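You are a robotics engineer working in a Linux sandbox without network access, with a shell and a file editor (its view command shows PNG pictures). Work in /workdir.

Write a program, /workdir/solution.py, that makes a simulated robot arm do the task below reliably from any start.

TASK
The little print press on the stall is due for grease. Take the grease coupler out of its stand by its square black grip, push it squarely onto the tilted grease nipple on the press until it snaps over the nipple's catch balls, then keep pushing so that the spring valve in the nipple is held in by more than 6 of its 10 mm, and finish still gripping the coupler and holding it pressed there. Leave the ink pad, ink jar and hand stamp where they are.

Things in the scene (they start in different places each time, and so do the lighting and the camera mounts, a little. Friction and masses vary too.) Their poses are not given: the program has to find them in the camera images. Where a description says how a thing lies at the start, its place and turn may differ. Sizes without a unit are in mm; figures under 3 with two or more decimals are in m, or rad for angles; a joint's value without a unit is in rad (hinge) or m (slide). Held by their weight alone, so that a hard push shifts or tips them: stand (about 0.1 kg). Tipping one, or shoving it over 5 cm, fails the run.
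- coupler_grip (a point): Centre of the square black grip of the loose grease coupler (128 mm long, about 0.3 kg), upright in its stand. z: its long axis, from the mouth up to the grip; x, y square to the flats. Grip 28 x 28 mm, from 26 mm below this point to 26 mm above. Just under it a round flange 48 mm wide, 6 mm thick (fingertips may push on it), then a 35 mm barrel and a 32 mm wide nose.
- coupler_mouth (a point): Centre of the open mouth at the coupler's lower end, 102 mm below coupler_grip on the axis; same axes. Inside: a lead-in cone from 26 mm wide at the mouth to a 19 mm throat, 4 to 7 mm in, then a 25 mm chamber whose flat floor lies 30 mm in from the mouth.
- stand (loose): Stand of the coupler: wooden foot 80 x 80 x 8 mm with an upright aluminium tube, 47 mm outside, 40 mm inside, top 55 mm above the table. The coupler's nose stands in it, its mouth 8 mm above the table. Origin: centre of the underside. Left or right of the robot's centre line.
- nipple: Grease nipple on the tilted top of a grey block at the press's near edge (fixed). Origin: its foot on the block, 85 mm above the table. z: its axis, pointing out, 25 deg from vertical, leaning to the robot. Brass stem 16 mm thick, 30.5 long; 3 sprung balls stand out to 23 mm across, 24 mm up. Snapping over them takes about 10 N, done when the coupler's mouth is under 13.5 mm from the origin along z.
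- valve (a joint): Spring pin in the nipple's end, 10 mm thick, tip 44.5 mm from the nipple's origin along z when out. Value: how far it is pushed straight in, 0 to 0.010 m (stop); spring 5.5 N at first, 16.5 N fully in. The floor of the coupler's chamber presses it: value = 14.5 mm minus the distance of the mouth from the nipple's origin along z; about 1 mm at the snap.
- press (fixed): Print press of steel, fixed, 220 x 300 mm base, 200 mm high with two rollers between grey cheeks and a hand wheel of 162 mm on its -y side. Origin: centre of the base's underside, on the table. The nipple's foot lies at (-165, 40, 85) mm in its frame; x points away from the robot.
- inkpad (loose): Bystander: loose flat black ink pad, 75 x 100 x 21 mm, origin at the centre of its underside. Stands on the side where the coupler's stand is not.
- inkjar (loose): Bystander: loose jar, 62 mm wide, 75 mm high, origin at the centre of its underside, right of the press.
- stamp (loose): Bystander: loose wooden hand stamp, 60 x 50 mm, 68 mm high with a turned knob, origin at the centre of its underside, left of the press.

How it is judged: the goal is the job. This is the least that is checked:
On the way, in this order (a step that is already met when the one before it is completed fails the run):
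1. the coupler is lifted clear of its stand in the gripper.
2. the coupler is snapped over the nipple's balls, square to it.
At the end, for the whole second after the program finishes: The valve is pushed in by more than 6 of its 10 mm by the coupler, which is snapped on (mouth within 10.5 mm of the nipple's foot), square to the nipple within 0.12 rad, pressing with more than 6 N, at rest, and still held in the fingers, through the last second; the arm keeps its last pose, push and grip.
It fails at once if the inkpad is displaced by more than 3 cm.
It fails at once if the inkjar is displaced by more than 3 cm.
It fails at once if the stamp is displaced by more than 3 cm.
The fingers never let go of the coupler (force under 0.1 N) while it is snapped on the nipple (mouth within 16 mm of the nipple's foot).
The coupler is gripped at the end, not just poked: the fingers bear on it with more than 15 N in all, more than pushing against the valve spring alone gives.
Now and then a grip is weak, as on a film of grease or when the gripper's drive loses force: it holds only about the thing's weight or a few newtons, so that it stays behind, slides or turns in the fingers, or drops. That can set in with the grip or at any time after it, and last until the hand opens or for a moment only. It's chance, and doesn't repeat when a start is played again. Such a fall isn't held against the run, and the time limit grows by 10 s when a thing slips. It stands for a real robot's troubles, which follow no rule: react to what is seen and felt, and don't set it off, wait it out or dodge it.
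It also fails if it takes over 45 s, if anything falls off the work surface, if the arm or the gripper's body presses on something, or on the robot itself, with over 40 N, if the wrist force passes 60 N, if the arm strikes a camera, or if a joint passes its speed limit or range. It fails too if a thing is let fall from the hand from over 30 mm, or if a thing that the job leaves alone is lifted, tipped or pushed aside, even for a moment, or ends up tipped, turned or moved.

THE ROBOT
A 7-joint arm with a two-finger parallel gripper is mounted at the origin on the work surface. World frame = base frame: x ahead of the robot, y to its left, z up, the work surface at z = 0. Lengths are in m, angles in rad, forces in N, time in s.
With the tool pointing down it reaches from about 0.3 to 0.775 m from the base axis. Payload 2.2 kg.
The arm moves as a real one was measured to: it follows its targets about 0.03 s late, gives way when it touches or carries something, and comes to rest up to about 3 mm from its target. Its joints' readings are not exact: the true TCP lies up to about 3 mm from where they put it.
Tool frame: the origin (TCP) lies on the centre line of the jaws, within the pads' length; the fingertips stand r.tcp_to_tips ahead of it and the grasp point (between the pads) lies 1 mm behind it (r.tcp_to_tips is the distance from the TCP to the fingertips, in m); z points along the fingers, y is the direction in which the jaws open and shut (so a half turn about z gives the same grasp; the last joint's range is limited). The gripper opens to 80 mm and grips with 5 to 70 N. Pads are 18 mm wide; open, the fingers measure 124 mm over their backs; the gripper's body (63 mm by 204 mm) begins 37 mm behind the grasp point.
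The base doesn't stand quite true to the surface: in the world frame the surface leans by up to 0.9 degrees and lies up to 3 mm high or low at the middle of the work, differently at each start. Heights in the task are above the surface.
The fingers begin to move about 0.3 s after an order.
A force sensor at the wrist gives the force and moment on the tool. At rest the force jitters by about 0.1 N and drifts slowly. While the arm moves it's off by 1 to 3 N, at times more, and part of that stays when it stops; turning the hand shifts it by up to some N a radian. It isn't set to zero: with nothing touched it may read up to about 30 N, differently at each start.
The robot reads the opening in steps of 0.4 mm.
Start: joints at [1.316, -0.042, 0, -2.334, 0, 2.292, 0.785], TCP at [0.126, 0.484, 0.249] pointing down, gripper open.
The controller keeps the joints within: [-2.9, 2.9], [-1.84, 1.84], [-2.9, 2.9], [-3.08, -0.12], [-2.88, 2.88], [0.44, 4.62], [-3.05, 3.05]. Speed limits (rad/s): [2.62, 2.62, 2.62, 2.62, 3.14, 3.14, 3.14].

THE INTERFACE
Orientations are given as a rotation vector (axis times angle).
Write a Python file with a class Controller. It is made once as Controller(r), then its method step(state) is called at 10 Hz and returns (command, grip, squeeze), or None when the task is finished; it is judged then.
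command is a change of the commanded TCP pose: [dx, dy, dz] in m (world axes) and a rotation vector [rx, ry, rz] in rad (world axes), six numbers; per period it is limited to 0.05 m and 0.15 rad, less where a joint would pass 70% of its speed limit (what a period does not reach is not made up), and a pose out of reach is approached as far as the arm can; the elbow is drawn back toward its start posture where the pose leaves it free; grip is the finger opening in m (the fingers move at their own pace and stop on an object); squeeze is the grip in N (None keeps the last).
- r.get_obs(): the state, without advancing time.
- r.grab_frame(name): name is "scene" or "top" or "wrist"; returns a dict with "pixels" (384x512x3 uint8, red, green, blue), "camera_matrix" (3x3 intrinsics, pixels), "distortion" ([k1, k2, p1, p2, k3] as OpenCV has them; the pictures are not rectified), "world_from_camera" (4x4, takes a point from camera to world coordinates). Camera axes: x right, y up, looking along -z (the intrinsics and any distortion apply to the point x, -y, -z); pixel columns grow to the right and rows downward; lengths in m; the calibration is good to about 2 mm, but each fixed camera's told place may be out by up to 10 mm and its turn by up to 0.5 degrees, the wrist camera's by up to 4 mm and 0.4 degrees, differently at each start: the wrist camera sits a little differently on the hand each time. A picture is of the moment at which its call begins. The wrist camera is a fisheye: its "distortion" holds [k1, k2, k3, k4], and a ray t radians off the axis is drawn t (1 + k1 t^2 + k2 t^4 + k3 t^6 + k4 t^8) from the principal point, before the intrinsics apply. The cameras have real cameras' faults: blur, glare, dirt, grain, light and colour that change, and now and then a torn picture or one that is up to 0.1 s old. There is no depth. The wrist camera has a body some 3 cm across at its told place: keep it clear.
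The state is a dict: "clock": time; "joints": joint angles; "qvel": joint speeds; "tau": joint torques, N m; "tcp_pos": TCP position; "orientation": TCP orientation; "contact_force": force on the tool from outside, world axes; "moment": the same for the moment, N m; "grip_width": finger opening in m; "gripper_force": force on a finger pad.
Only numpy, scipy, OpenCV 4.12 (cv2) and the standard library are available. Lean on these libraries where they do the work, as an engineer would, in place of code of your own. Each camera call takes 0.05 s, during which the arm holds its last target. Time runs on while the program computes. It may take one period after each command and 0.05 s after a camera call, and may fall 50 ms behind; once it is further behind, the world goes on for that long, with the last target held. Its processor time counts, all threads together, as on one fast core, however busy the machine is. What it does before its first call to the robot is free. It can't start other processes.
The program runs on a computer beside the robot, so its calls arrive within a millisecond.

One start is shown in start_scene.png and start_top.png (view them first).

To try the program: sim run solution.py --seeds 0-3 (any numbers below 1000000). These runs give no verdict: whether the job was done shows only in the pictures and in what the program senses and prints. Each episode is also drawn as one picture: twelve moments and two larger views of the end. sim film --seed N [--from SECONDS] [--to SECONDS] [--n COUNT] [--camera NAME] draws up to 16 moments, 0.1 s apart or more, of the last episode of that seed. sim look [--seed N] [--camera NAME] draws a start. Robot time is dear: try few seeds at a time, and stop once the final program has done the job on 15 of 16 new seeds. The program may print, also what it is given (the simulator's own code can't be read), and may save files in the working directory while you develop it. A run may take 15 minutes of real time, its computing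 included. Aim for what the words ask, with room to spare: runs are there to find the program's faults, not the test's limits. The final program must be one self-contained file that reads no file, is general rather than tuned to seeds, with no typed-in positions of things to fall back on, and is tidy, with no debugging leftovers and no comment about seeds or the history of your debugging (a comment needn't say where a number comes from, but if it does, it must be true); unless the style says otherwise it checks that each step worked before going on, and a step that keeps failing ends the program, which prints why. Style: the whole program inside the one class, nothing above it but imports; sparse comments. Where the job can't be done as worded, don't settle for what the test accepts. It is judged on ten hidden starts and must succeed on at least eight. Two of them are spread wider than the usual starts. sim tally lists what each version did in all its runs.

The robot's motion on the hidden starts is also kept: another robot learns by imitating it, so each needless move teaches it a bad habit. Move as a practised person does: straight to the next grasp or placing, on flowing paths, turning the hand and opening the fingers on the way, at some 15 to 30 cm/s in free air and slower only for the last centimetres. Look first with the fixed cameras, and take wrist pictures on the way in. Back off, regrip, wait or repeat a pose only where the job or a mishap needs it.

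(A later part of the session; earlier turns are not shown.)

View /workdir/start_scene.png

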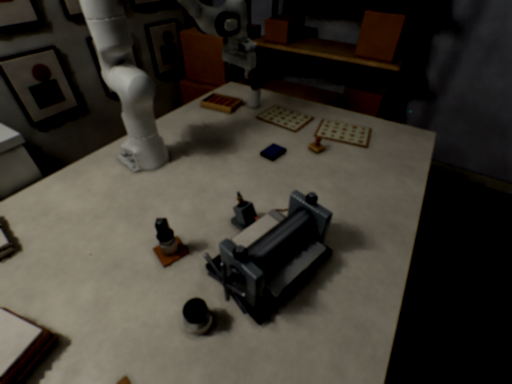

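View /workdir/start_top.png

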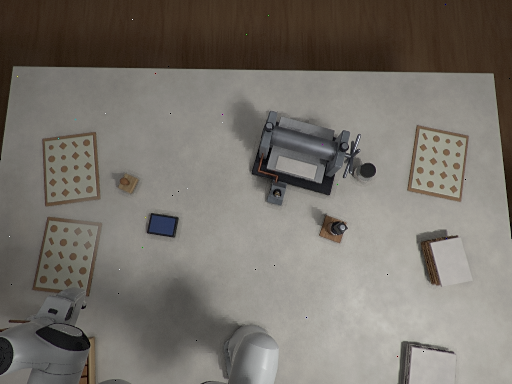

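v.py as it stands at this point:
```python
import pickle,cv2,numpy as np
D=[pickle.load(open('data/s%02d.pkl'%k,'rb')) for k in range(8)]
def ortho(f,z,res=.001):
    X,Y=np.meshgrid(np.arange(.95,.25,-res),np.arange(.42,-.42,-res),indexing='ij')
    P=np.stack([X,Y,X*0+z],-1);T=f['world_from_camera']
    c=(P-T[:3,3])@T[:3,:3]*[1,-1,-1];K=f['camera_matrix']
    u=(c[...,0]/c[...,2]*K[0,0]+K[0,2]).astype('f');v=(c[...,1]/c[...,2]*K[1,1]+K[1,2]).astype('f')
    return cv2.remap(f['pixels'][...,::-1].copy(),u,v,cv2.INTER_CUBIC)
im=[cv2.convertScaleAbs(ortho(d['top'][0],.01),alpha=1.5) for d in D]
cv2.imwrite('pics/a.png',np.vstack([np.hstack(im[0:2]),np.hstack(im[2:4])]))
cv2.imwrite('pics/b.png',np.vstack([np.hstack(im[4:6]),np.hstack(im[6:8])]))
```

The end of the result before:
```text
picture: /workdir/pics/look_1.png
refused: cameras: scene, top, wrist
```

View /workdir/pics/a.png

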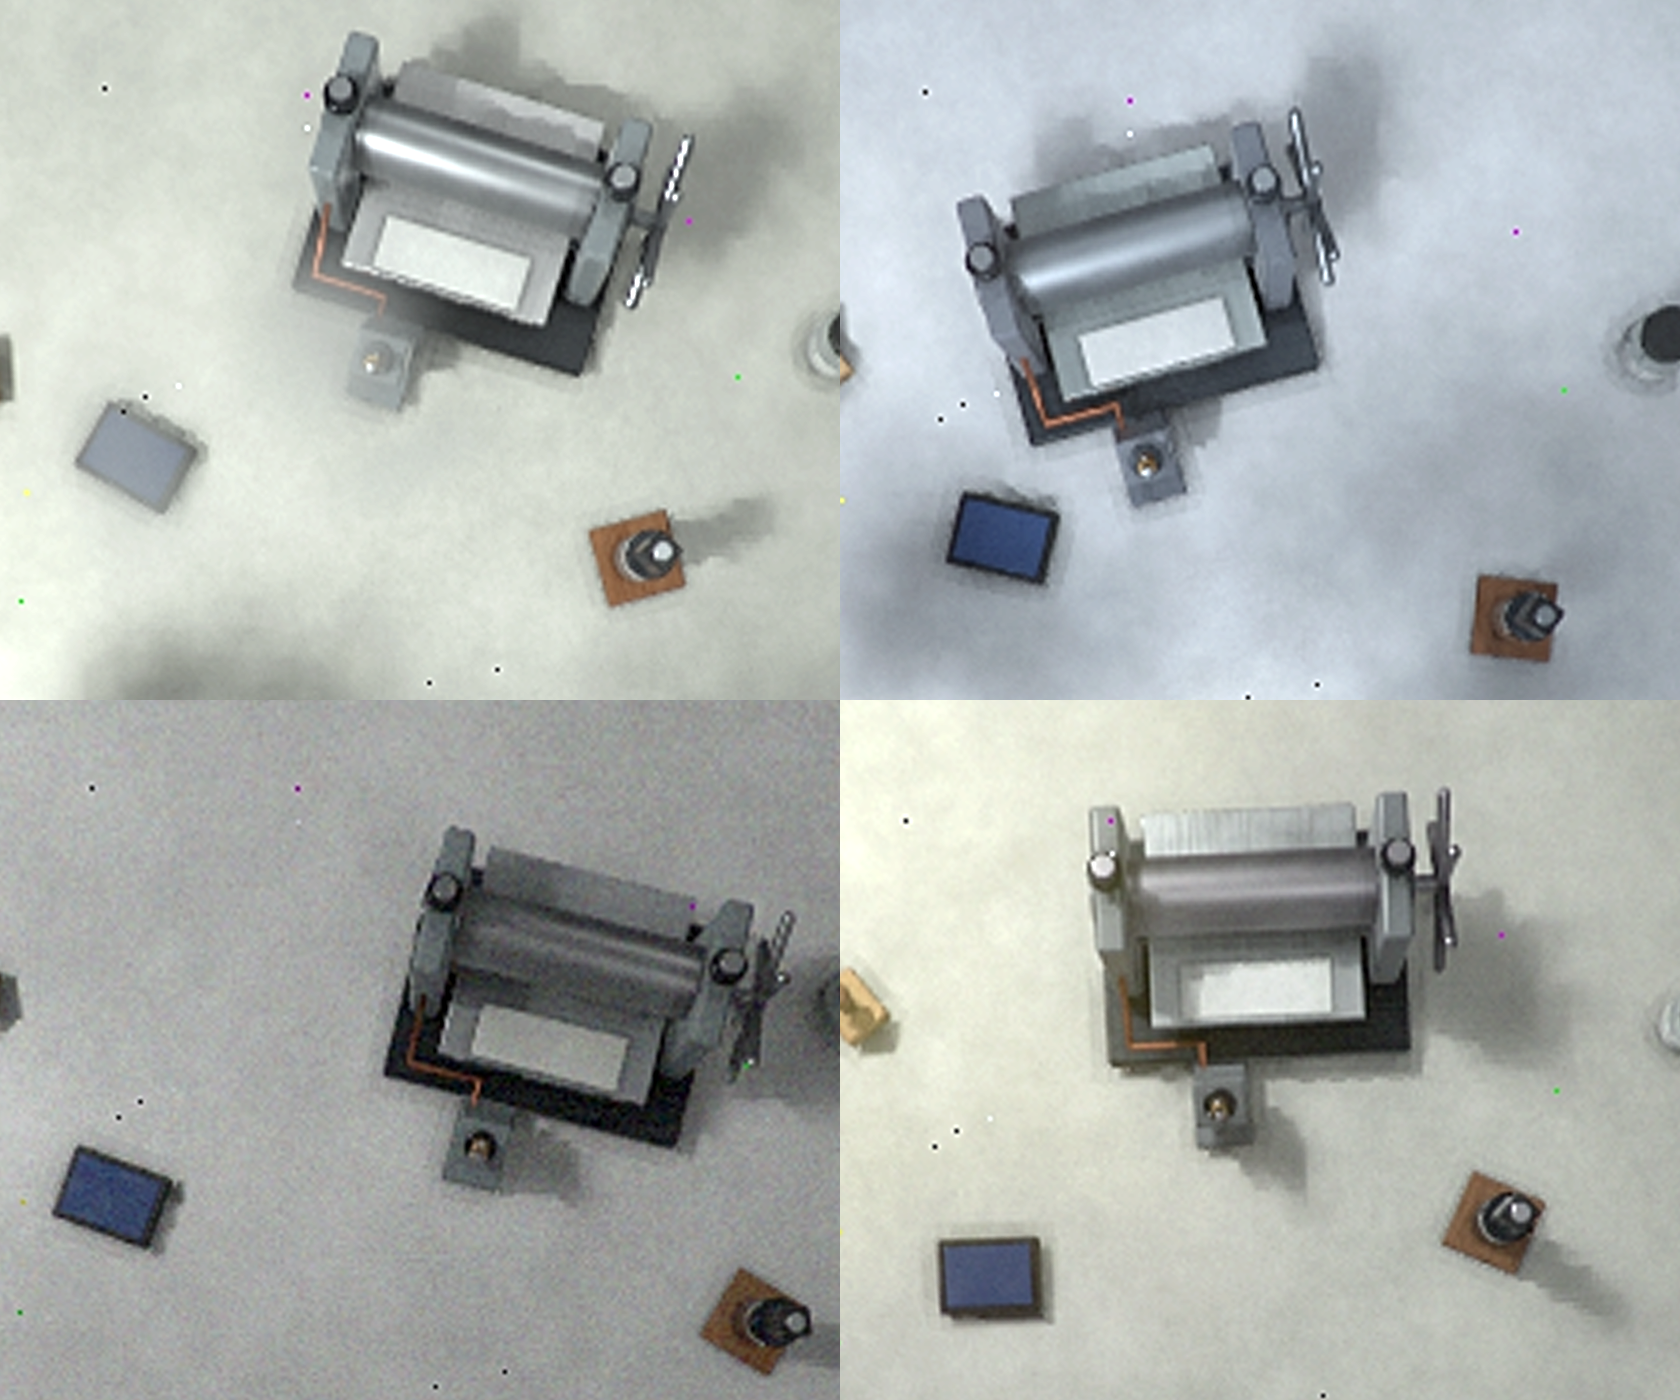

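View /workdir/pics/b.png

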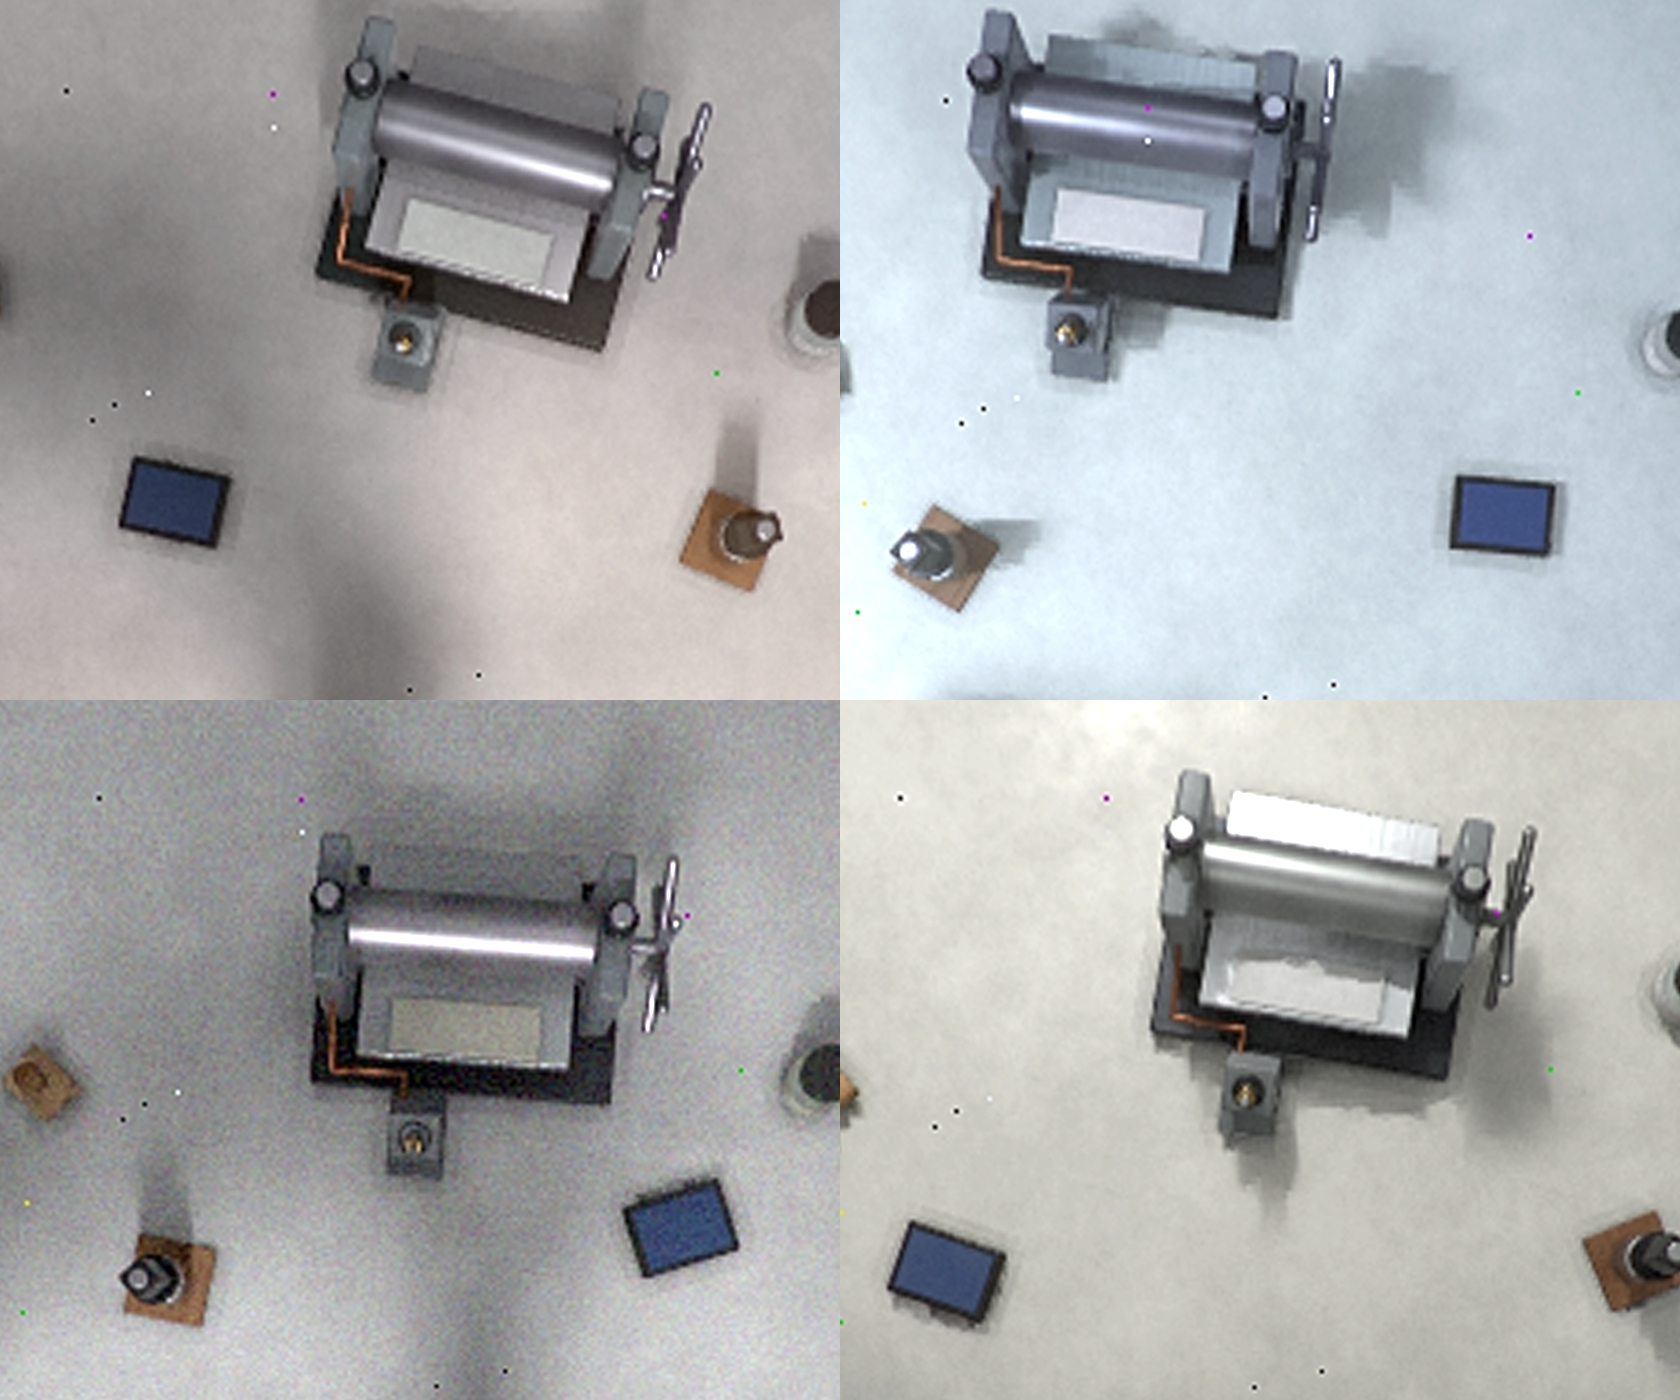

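```bash
cd /workdir; cat > cap2.py <<'E'
import numpy as np, pickle
from scipy.spatial.transform import Rotation as R
class Controller:
    def __init__(s,r): s.r=r; s.g=s.run(); s.F=[]; s.L=[]
    def step(s,st):
        s.st=st; s.L.append(st)
        return next(s.g,None)
    def go(s,p,q,cam=False):
        p=np.array(p);dp=p-s.p;dr=(q*s.q.inv()).as_rotvec()
        n=int(max(np.linalg.norm(dp)/.02,np.linalg.norm(dr)/.07,6))
        t=np.linspace(0,1,n+1);w=np.diff(3*t*t-2*t**3)
        for i,a in enumerate(w):
            if cam:
                if i%4==3:s.F.append((s.r.grab_frame('wrist'),s.st))
                print(round(s.st['clock'],3),s.st['tcp_pos'],s.st['qvel'][0],s.r.get_obs()['qvel'][0])
            yield np.r_[dp*a,dr*a],.08,None
        s.p,s.q=p,q
        for i in range(3): yield np.zeros(6),.08,None
        s.F.append((s.r.grab_frame('wrist'),s.st))
        print(len(s.F)-1,s.st['tcp_pos']-p,(R.from_rotvec(s.st['orientation'])*q.inv()).as_rotvec(),s.st['contact_force'])
    def run(s):
        np.set_printoptions(precision=4,suppress=True)
        s.p=s.st['tcp_pos'].copy();s.q=R.from_rotvec(s.st['orientation'])
        D=lambda y,t=0:R.from_euler('ZYX',[y,-t,np.pi])
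        yield from s.go([.428,-.235,.22],D(-.3),True)
        yield from s.go([.428,-.235,.165],D(-.3))
        yield from s.go([.33,-.20,.10],D(-.3))
        yield from s.go([.40,.02,.10],D(0,.4))
        N=np.array([.536,.037,.085]);q=D(.057,.436);a=-q.apply([0,0,1])
        yield from s.go(N+a*.17,q)
        yield from s.go(N+a*.07,q)
        yield from s.go(N+[-.04,-.10,.12],D(.9,.3))
        yield from s.go(N+[-.09,-.12,.0],D(.9,.3))
        pickle.dump(s.F,open('data/w3.pkl','wb'))
E
sim run cap2.py --seeds 3; cat > v.py <<'E'
import pickle,cv2,numpy as np
F=pickle.load(open('data/w3.pkl','rb'))
im=[f['pixels'][...,::-1] for f,s in F][-12:]
cv2.imwrite('pics/a.png',np.vstack([np.hstack(im[i:i+3]) for i in (0,3,6,9)]))
E
python3 v.py
```

View /workdir/pics/a.png

```text
seed 3: ran (13.75 s)
  peaks (forces smoothed over 0.04 s; joint_speed as a share of its limit): {'wrist_N': 3.38, 'joint_speed': 0.8}
  printed:
    0.0 [0.1259 0.4829 0.2486] 0.00018943774580023842 0.00018943774580023842
    0.1 [0.1262 0.4828 0.2485] -0.013723141051761667 -0.013723141051761667
    0.2 [0.1278 0.4806 0.2479] -0.035966952468731134 -0.035966952468731134
    0.3 [0.1309 0.4743 0.2475] -0.0645163834949861 -0.0446417718121109
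    0.45 [0.1341 0.4654 0.2481] -0.044193690863915794 -0.044193690863915794
    0.55 [0.1386 0.4549 0.2469] -0.121035914721077 -0.121035914721077
    0.65 [0.1455 0.4406 0.2464] -0.14796263302013482 -0.14796263302013482
    0.75 [0.152  0.4247 0.2464] -0.1540962170608832 -0.09517214508073923
    0.9 [0.1576 0.4087 0.2459] -0.13019426008080598 -0.13019426008080598
    1.0 [0.1663 0.3904 0.2439] -0.29682310928920314 -0.29682310928920314
    1.1 [0.1775 0.367  0.2438] -0.3175971953646003 -0.3175971953646003
    1.2 [0.186  0.3445 0.2437] -0.32206581971427506 -0.19204699101194384
    1.35 [0.1934 0.3236 0.2423] -0.28430512192594426 -0.28430512192594426
    1.45 [0.2052 0.2998 0.2401] -0.5684507948141039 -0.5684507948141039
    1.55 [0.2184 0.2702 0.2399] -0.5760626155884716 -0.5760626155884716
    1.65 [0.2278 0.2436 0.2396] -0.5631025872882549 -0.35083283954183175
    1.8 [0.2371 0.2199 0.2381] -0.428508697078203 -0.428508697078203
    1.9 [0.2501 0.1926 0.2362] -0.8024056297405372 -0.8024056297405372
    2.0 [0.2638 0.16   0.2362] -0.7585111124462596 -0.7585111124462596
    2.1 [0.274  0.1318 0.2354] -0.6386287264669893 -0.3805110570324074
    2.25 [0.2836 0.1078 0.2338] -0.4144611089411904 -0.4144611089411904
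    2.35 [0.2954 0.0792 0.2329] -0.762393085575784 -0.762393085575784
    2.45 [0.3083 0.0459 0.2325] -0.6151737809478351 -0.6151737809478351
    2.55 [0.3191 0.0194 0.2313] -0.4061092666786188 -0.20485687199828517
    2.7 [ 0.3299 -0.0023  0.2296] -0.26674541906425075 -0.26674541906425075
    2.8 [ 0.341  -0.0296  0.229 ] -0.5014353148762097 -0.5014353148762097
    2.9 [ 0.3523 -0.0609  0.228 ] -0.36171220354004646 -0.36171220354004646
    3.0 [ 0.3622 -0.0832  0.2267] -0.27044219139696235 -0.14649893389036003
    3.15 [ 0.3719 -0.1017  0.2254] -0.20697922978241504 -0.20697922978241504
    3.25 [ 0.3803 -0.125   0.2254] -0.34882683177657803 -0.34882683177657803
    3.35 [ 0.389  -0.1494  0.2242] -0.23200044762066713 -0.23200044762066713
    3.45 [ 0.3976 -0.1657  0.223 ] -0.18671152192657353 -0.10603047917694845
    3.6 [ 0.4046 -0.1792  0.2222] -0.18524800123052365 -0.18524800123052365
    3.7 [ 0.4097 -0.1954  0.2226] -0.28952688461458503 -0.28952688461458503
    3.8 [ 0.4154 -0.2112  0.2215] -0.2369405347616323 -0.2369405347616323
    3.9 [ 0.4209 -0.2196  0.2203] -0.218155662473848 -0.125391379121122
    4.05 [ 0.4241 -0.2255  0.2202] -0.19989891681641847 -0.19989891681641847
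    4.15 [ 0.4256 -0.2315  0.2207] -0.2680687440673327 -0.2680687440673327
    9 [-0.0003  0.0005  0.0001] [-0.0036 -0.0015 -0.0018] [ 1.9361 -0.9262  0.2187]
    10 [-0.      0.001  -0.0005] [-0.0001 -0.0006 -0.0021] [ 1.989  -0.8761 -0.1793]
    11 [ 0.0003  0.0007 -0.0002] [-0.0007 -0.0016 -0.0017] [ 1.9295 -0.9383  0.1786]
    12 [-0.0078 -0.0579  0.0025] [ 0.0125  0.0759 -0.0666] [ 2.002  -0.7561  0.5041]
    13 [-0.0209 -0.0673 -0.0448] [ 0.0236  0.0701 -0.0801] [ 2.0239 -0.8121  0.428 ]
    14 [-0.0205 -0.0663 -0.0443] [ 0.0233  0.0685 -0.0801] [ 2.0687 -0.5995  0.2227]
    15 [-0.0204 -0.0671 -0.0449] [-0.0438  0.0545 -0.0842] [ 1.974  -0.0523  0.1051]
    16 [-0.0201 -0.0672 -0.0439] [-0.0442  0.0528 -0.0819] [ 2.3654 -0.3594  0.6175]
seed 3 drawn, picture: /workdir/pics/film_9_3.png
1 run
```

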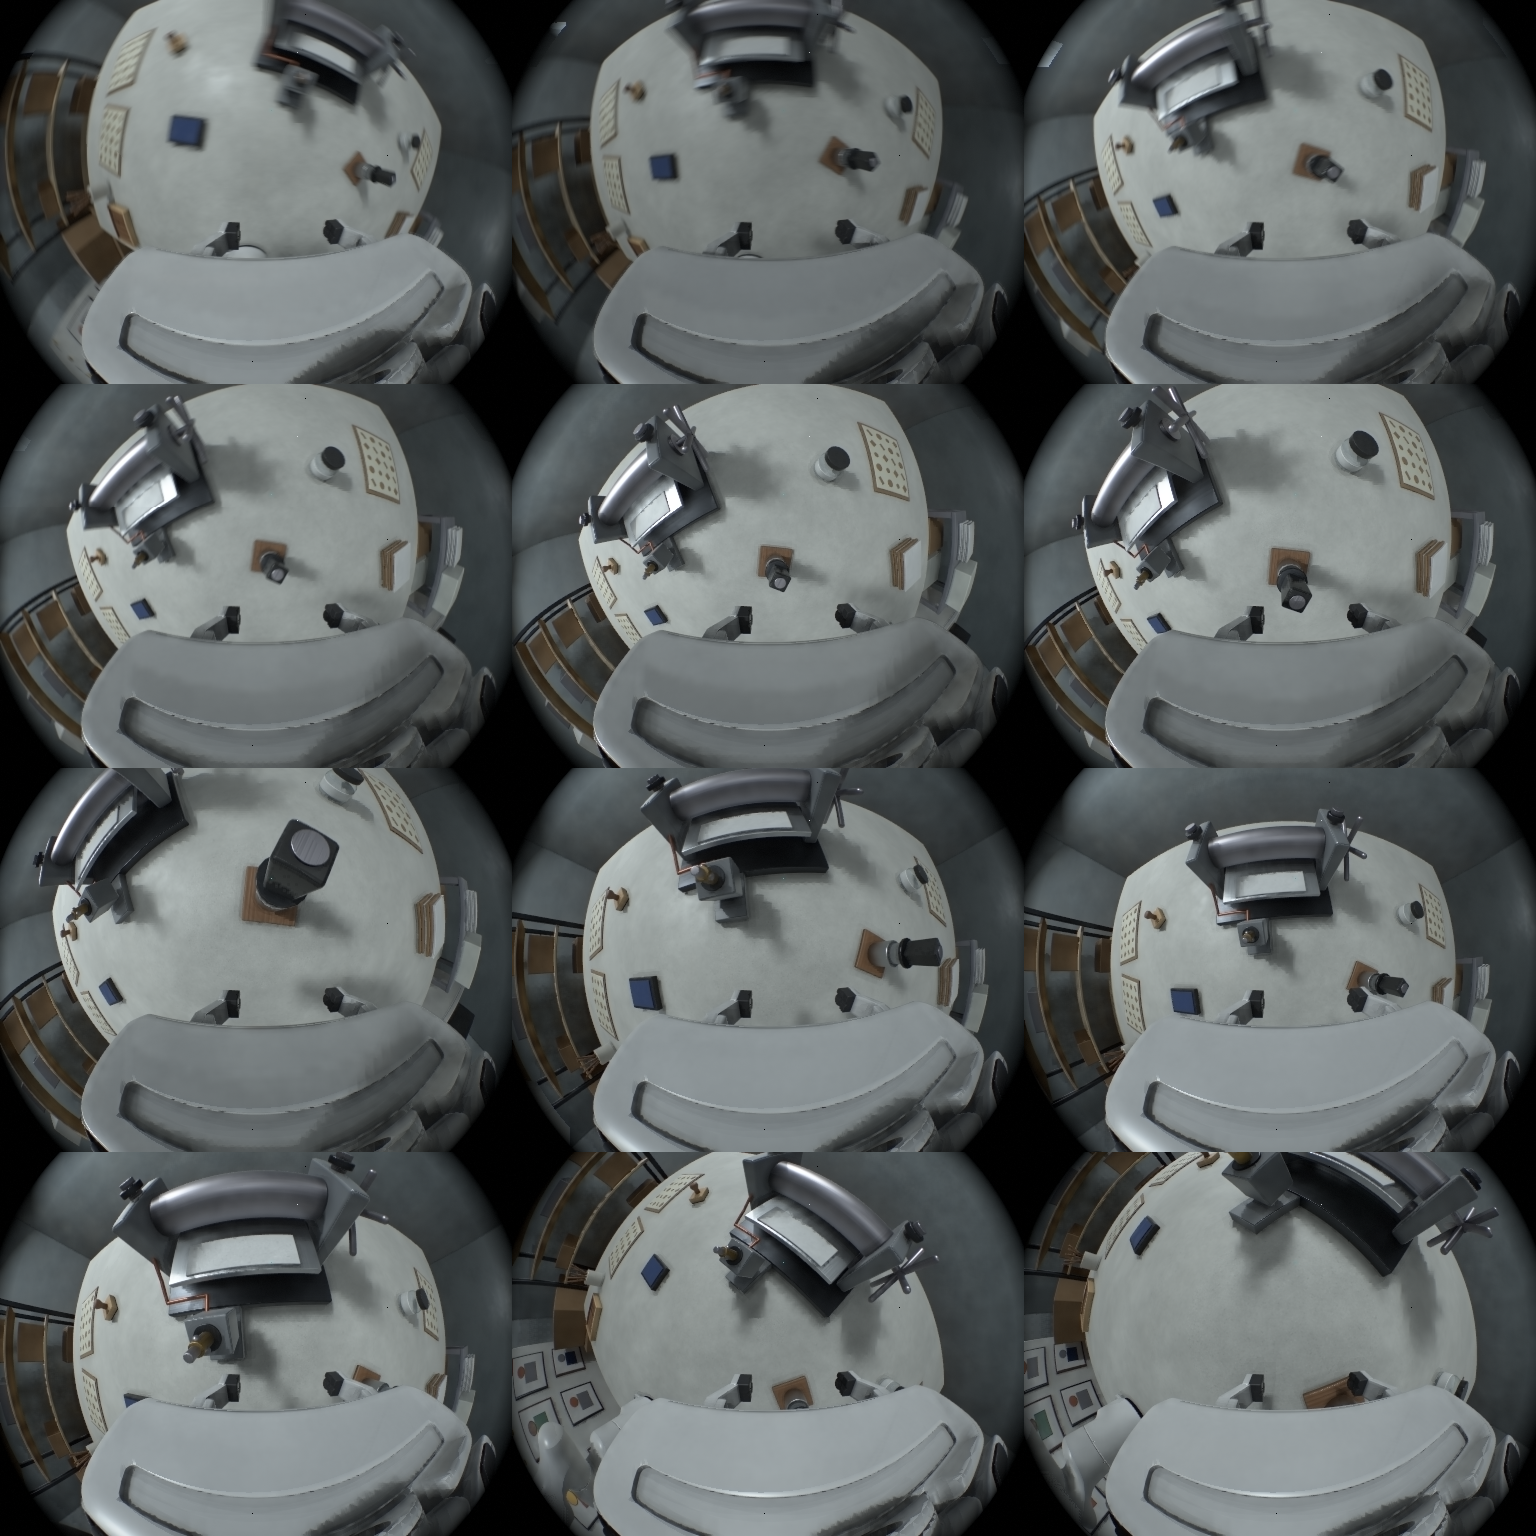

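```bash
cd /workdir; cat > v.py <<'E'
import pickle,cv2,numpy as np
from scipy.spatial.transform import Rotation as R
np.set_printoptions(precision=4,suppress=True,linewidth=150)
F=pickle.load(open('data/w3.pkl','rb'))
for f,s in F:
    q=R.from_rotvec(s['orientation']);T=f['world_from_camera']
    print(s['joints'],s['tcp_pos'],q.inv().apply(T[:3,3]-s['tcp_pos']))
print(q.inv().as_matrix()@T[:3,:3])
def crop(i,u,v,h=55):
    im=F[i][0]['pixels'][max(v-h,0):max(v-h,0)+2*h,u-h:u+h,::-1]
    return cv2.resize((255*(im/190.).clip(0,1)**.7).astype('u1'),(550,550),interpolation=cv2.INTER_CUBIC)
im=[crop(10,275,205,70),crop(11,290,105),crop(12,390,185),crop(12,200,110),crop(13,235,150),crop(14,212,180),crop(15,228,100),crop(16,245,45),crop(11,105,130)]
cv2.imwrite('pics/a.png',np.vstack([np.hstack(im[i:i+3]) for i in (0,3,6)]))
E
python3 v.py
```

View /workdir/pics/a.png

```text
[ 1.3077 -0.0591 -0.0063 -2.3586  0.      2.2943  0.7969] [0.1309 0.4743 0.2475] [ 0.065  -0.0237 -0.0842]
[ 1.2643 -0.1742 -0.0381 -2.4922 -0.0044  2.3128  0.8388] [0.152  0.4247 0.2464] [ 0.065  -0.0237 -0.0842]
[ 1.164  -0.3553 -0.0921 -2.679  -0.0381  2.3217  0.8944] [0.186  0.3445 0.2437] [ 0.0694 -0.031  -0.0843]
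[ 0.9725 -0.5591 -0.1703 -2.8514 -0.114   2.295   0.9221] [0.2278 0.2436 0.2396] [ 0.0719 -0.0428 -0.0844]
[ 0.7042 -0.6873 -0.2965 -2.9356 -0.2366  2.2571  0.8964] [0.274  0.1318 0.2354] [ 0.065  -0.0237 -0.0842]
[ 0.4637 -0.6408 -0.4562 -2.8923 -0.3466  2.2734  0.8418] [0.3191 0.0194 0.2313] [ 0.0616 -0.0443 -0.0851]
[ 0.3155 -0.4507 -0.5751 -2.7507 -0.3366  2.3388  0.7774] [ 0.3622 -0.0832  0.2267] [ 0.0581 -0.0402 -0.0851]
[ 0.2122 -0.2342 -0.6167 -2.5815 -0.1995  2.3816  0.6908] [ 0.3976 -0.1657  0.223 ] [ 0.065  -0.0237 -0.0842]
[ 0.1192 -0.0769 -0.6003 -2.4477 -0.0673  2.3867  0.6244] [ 0.4209 -0.2196  0.2203] [ 0.065  -0.0237 -0.0842]
[-0.0077 -0.0308 -0.4933 -2.4045 -0.0247  2.3802  0.6042] [ 0.4277 -0.2345  0.2201] [ 0.0651 -0.0239 -0.0842]
[-0.1471  0.0931 -0.3495 -2.4352  0.0552  2.5226  0.5474] [ 0.428  -0.234   0.1645] [ 0.065  -0.0236 -0.0843]
[-0.2681  0.034  -0.2685 -2.7726  0.0281  2.8069  0.5241] [ 0.3303 -0.1993  0.0998] [ 0.0651 -0.0237 -0.0842]
[-0.1935  0.1296  0.3548 -2.6991  1.5865  3.2462 -0.5981] [ 0.3922 -0.0379  0.1025] [ 0.065  -0.0237 -0.0842]
[-0.2336 -0.16    0.2143 -2.7905  0.368   2.9911  0.4441] [ 0.4434 -0.0344  0.1943] [ 0.0649 -0.0236 -0.0841]
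[-0.2448  0.2445  0.2675 -2.6295  0.5021  3.2478  0.3079] [ 0.486  -0.031   0.1041] [ 0.065  -0.0236 -0.0842]
[-0.8052  0.104   0.5048 -2.4727  0.3378  2.63   -0.6232] [ 0.4756 -0.1301  0.1601] [ 0.065  -0.0237 -0.0842]
[-0.7944  0.3798  0.4252 -2.5591  0.3961  2.9648 -0.8209] [ 0.4259 -0.1502  0.0411] [ 0.065  -0.0237 -0.0842]
[[ 0.0004  0.9508  0.3097]
 [ 1.     -0.0004 -0.0002]
 [-0.0001  0.3097 -0.9508]]
```

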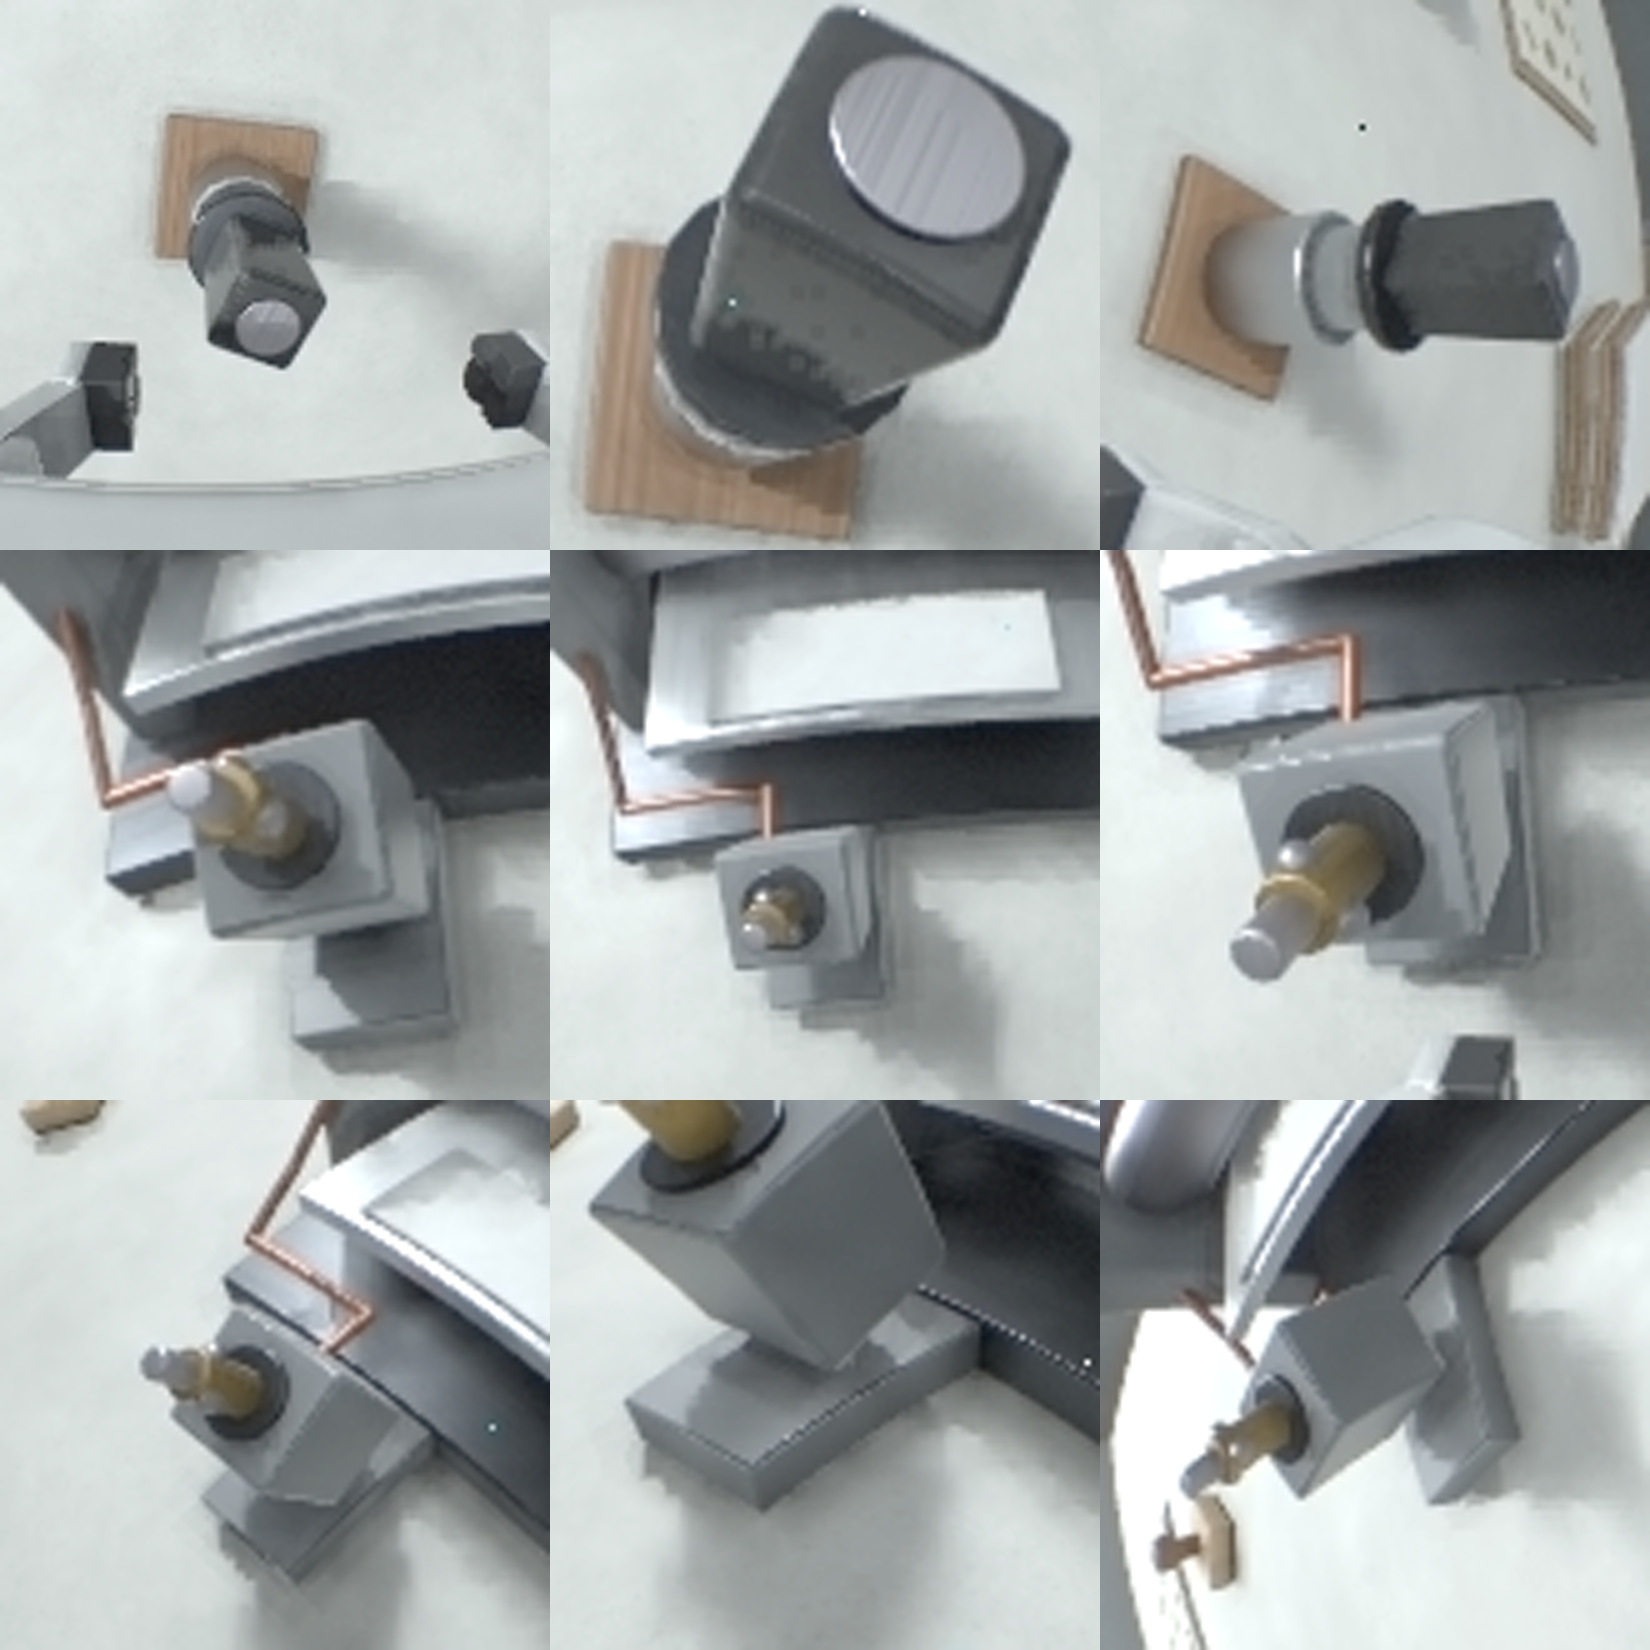

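```bash
cd /workdir; cat > v.py <<'E'
import pickle,cv2,numpy as np
F=pickle.load(open('data/w3.pkl','rb'));S=pickle.load(open('data/s03.pkl','rb'))
def crop(f,u,v,w=200):
    im=f['pixels'][v:v+w,u:u+w,::-1]
    return cv2.resize((255*(im/220.).clip(0,1)**.6).astype('u1'),(800,800),interpolation=cv2.INTER_CUBIC)
im=[crop(F[10][0],30,0),crop(F[13][0],150,20),crop(F[15][0],230,0),crop(S['scene'][0],240,145,133)]
cv2.imwrite('pics/a.png',np.vstack([np.hstack(im[i:i+2]) for i in (0,2)]))
E
python3 v.py
```

View /workdir/pics/a.png

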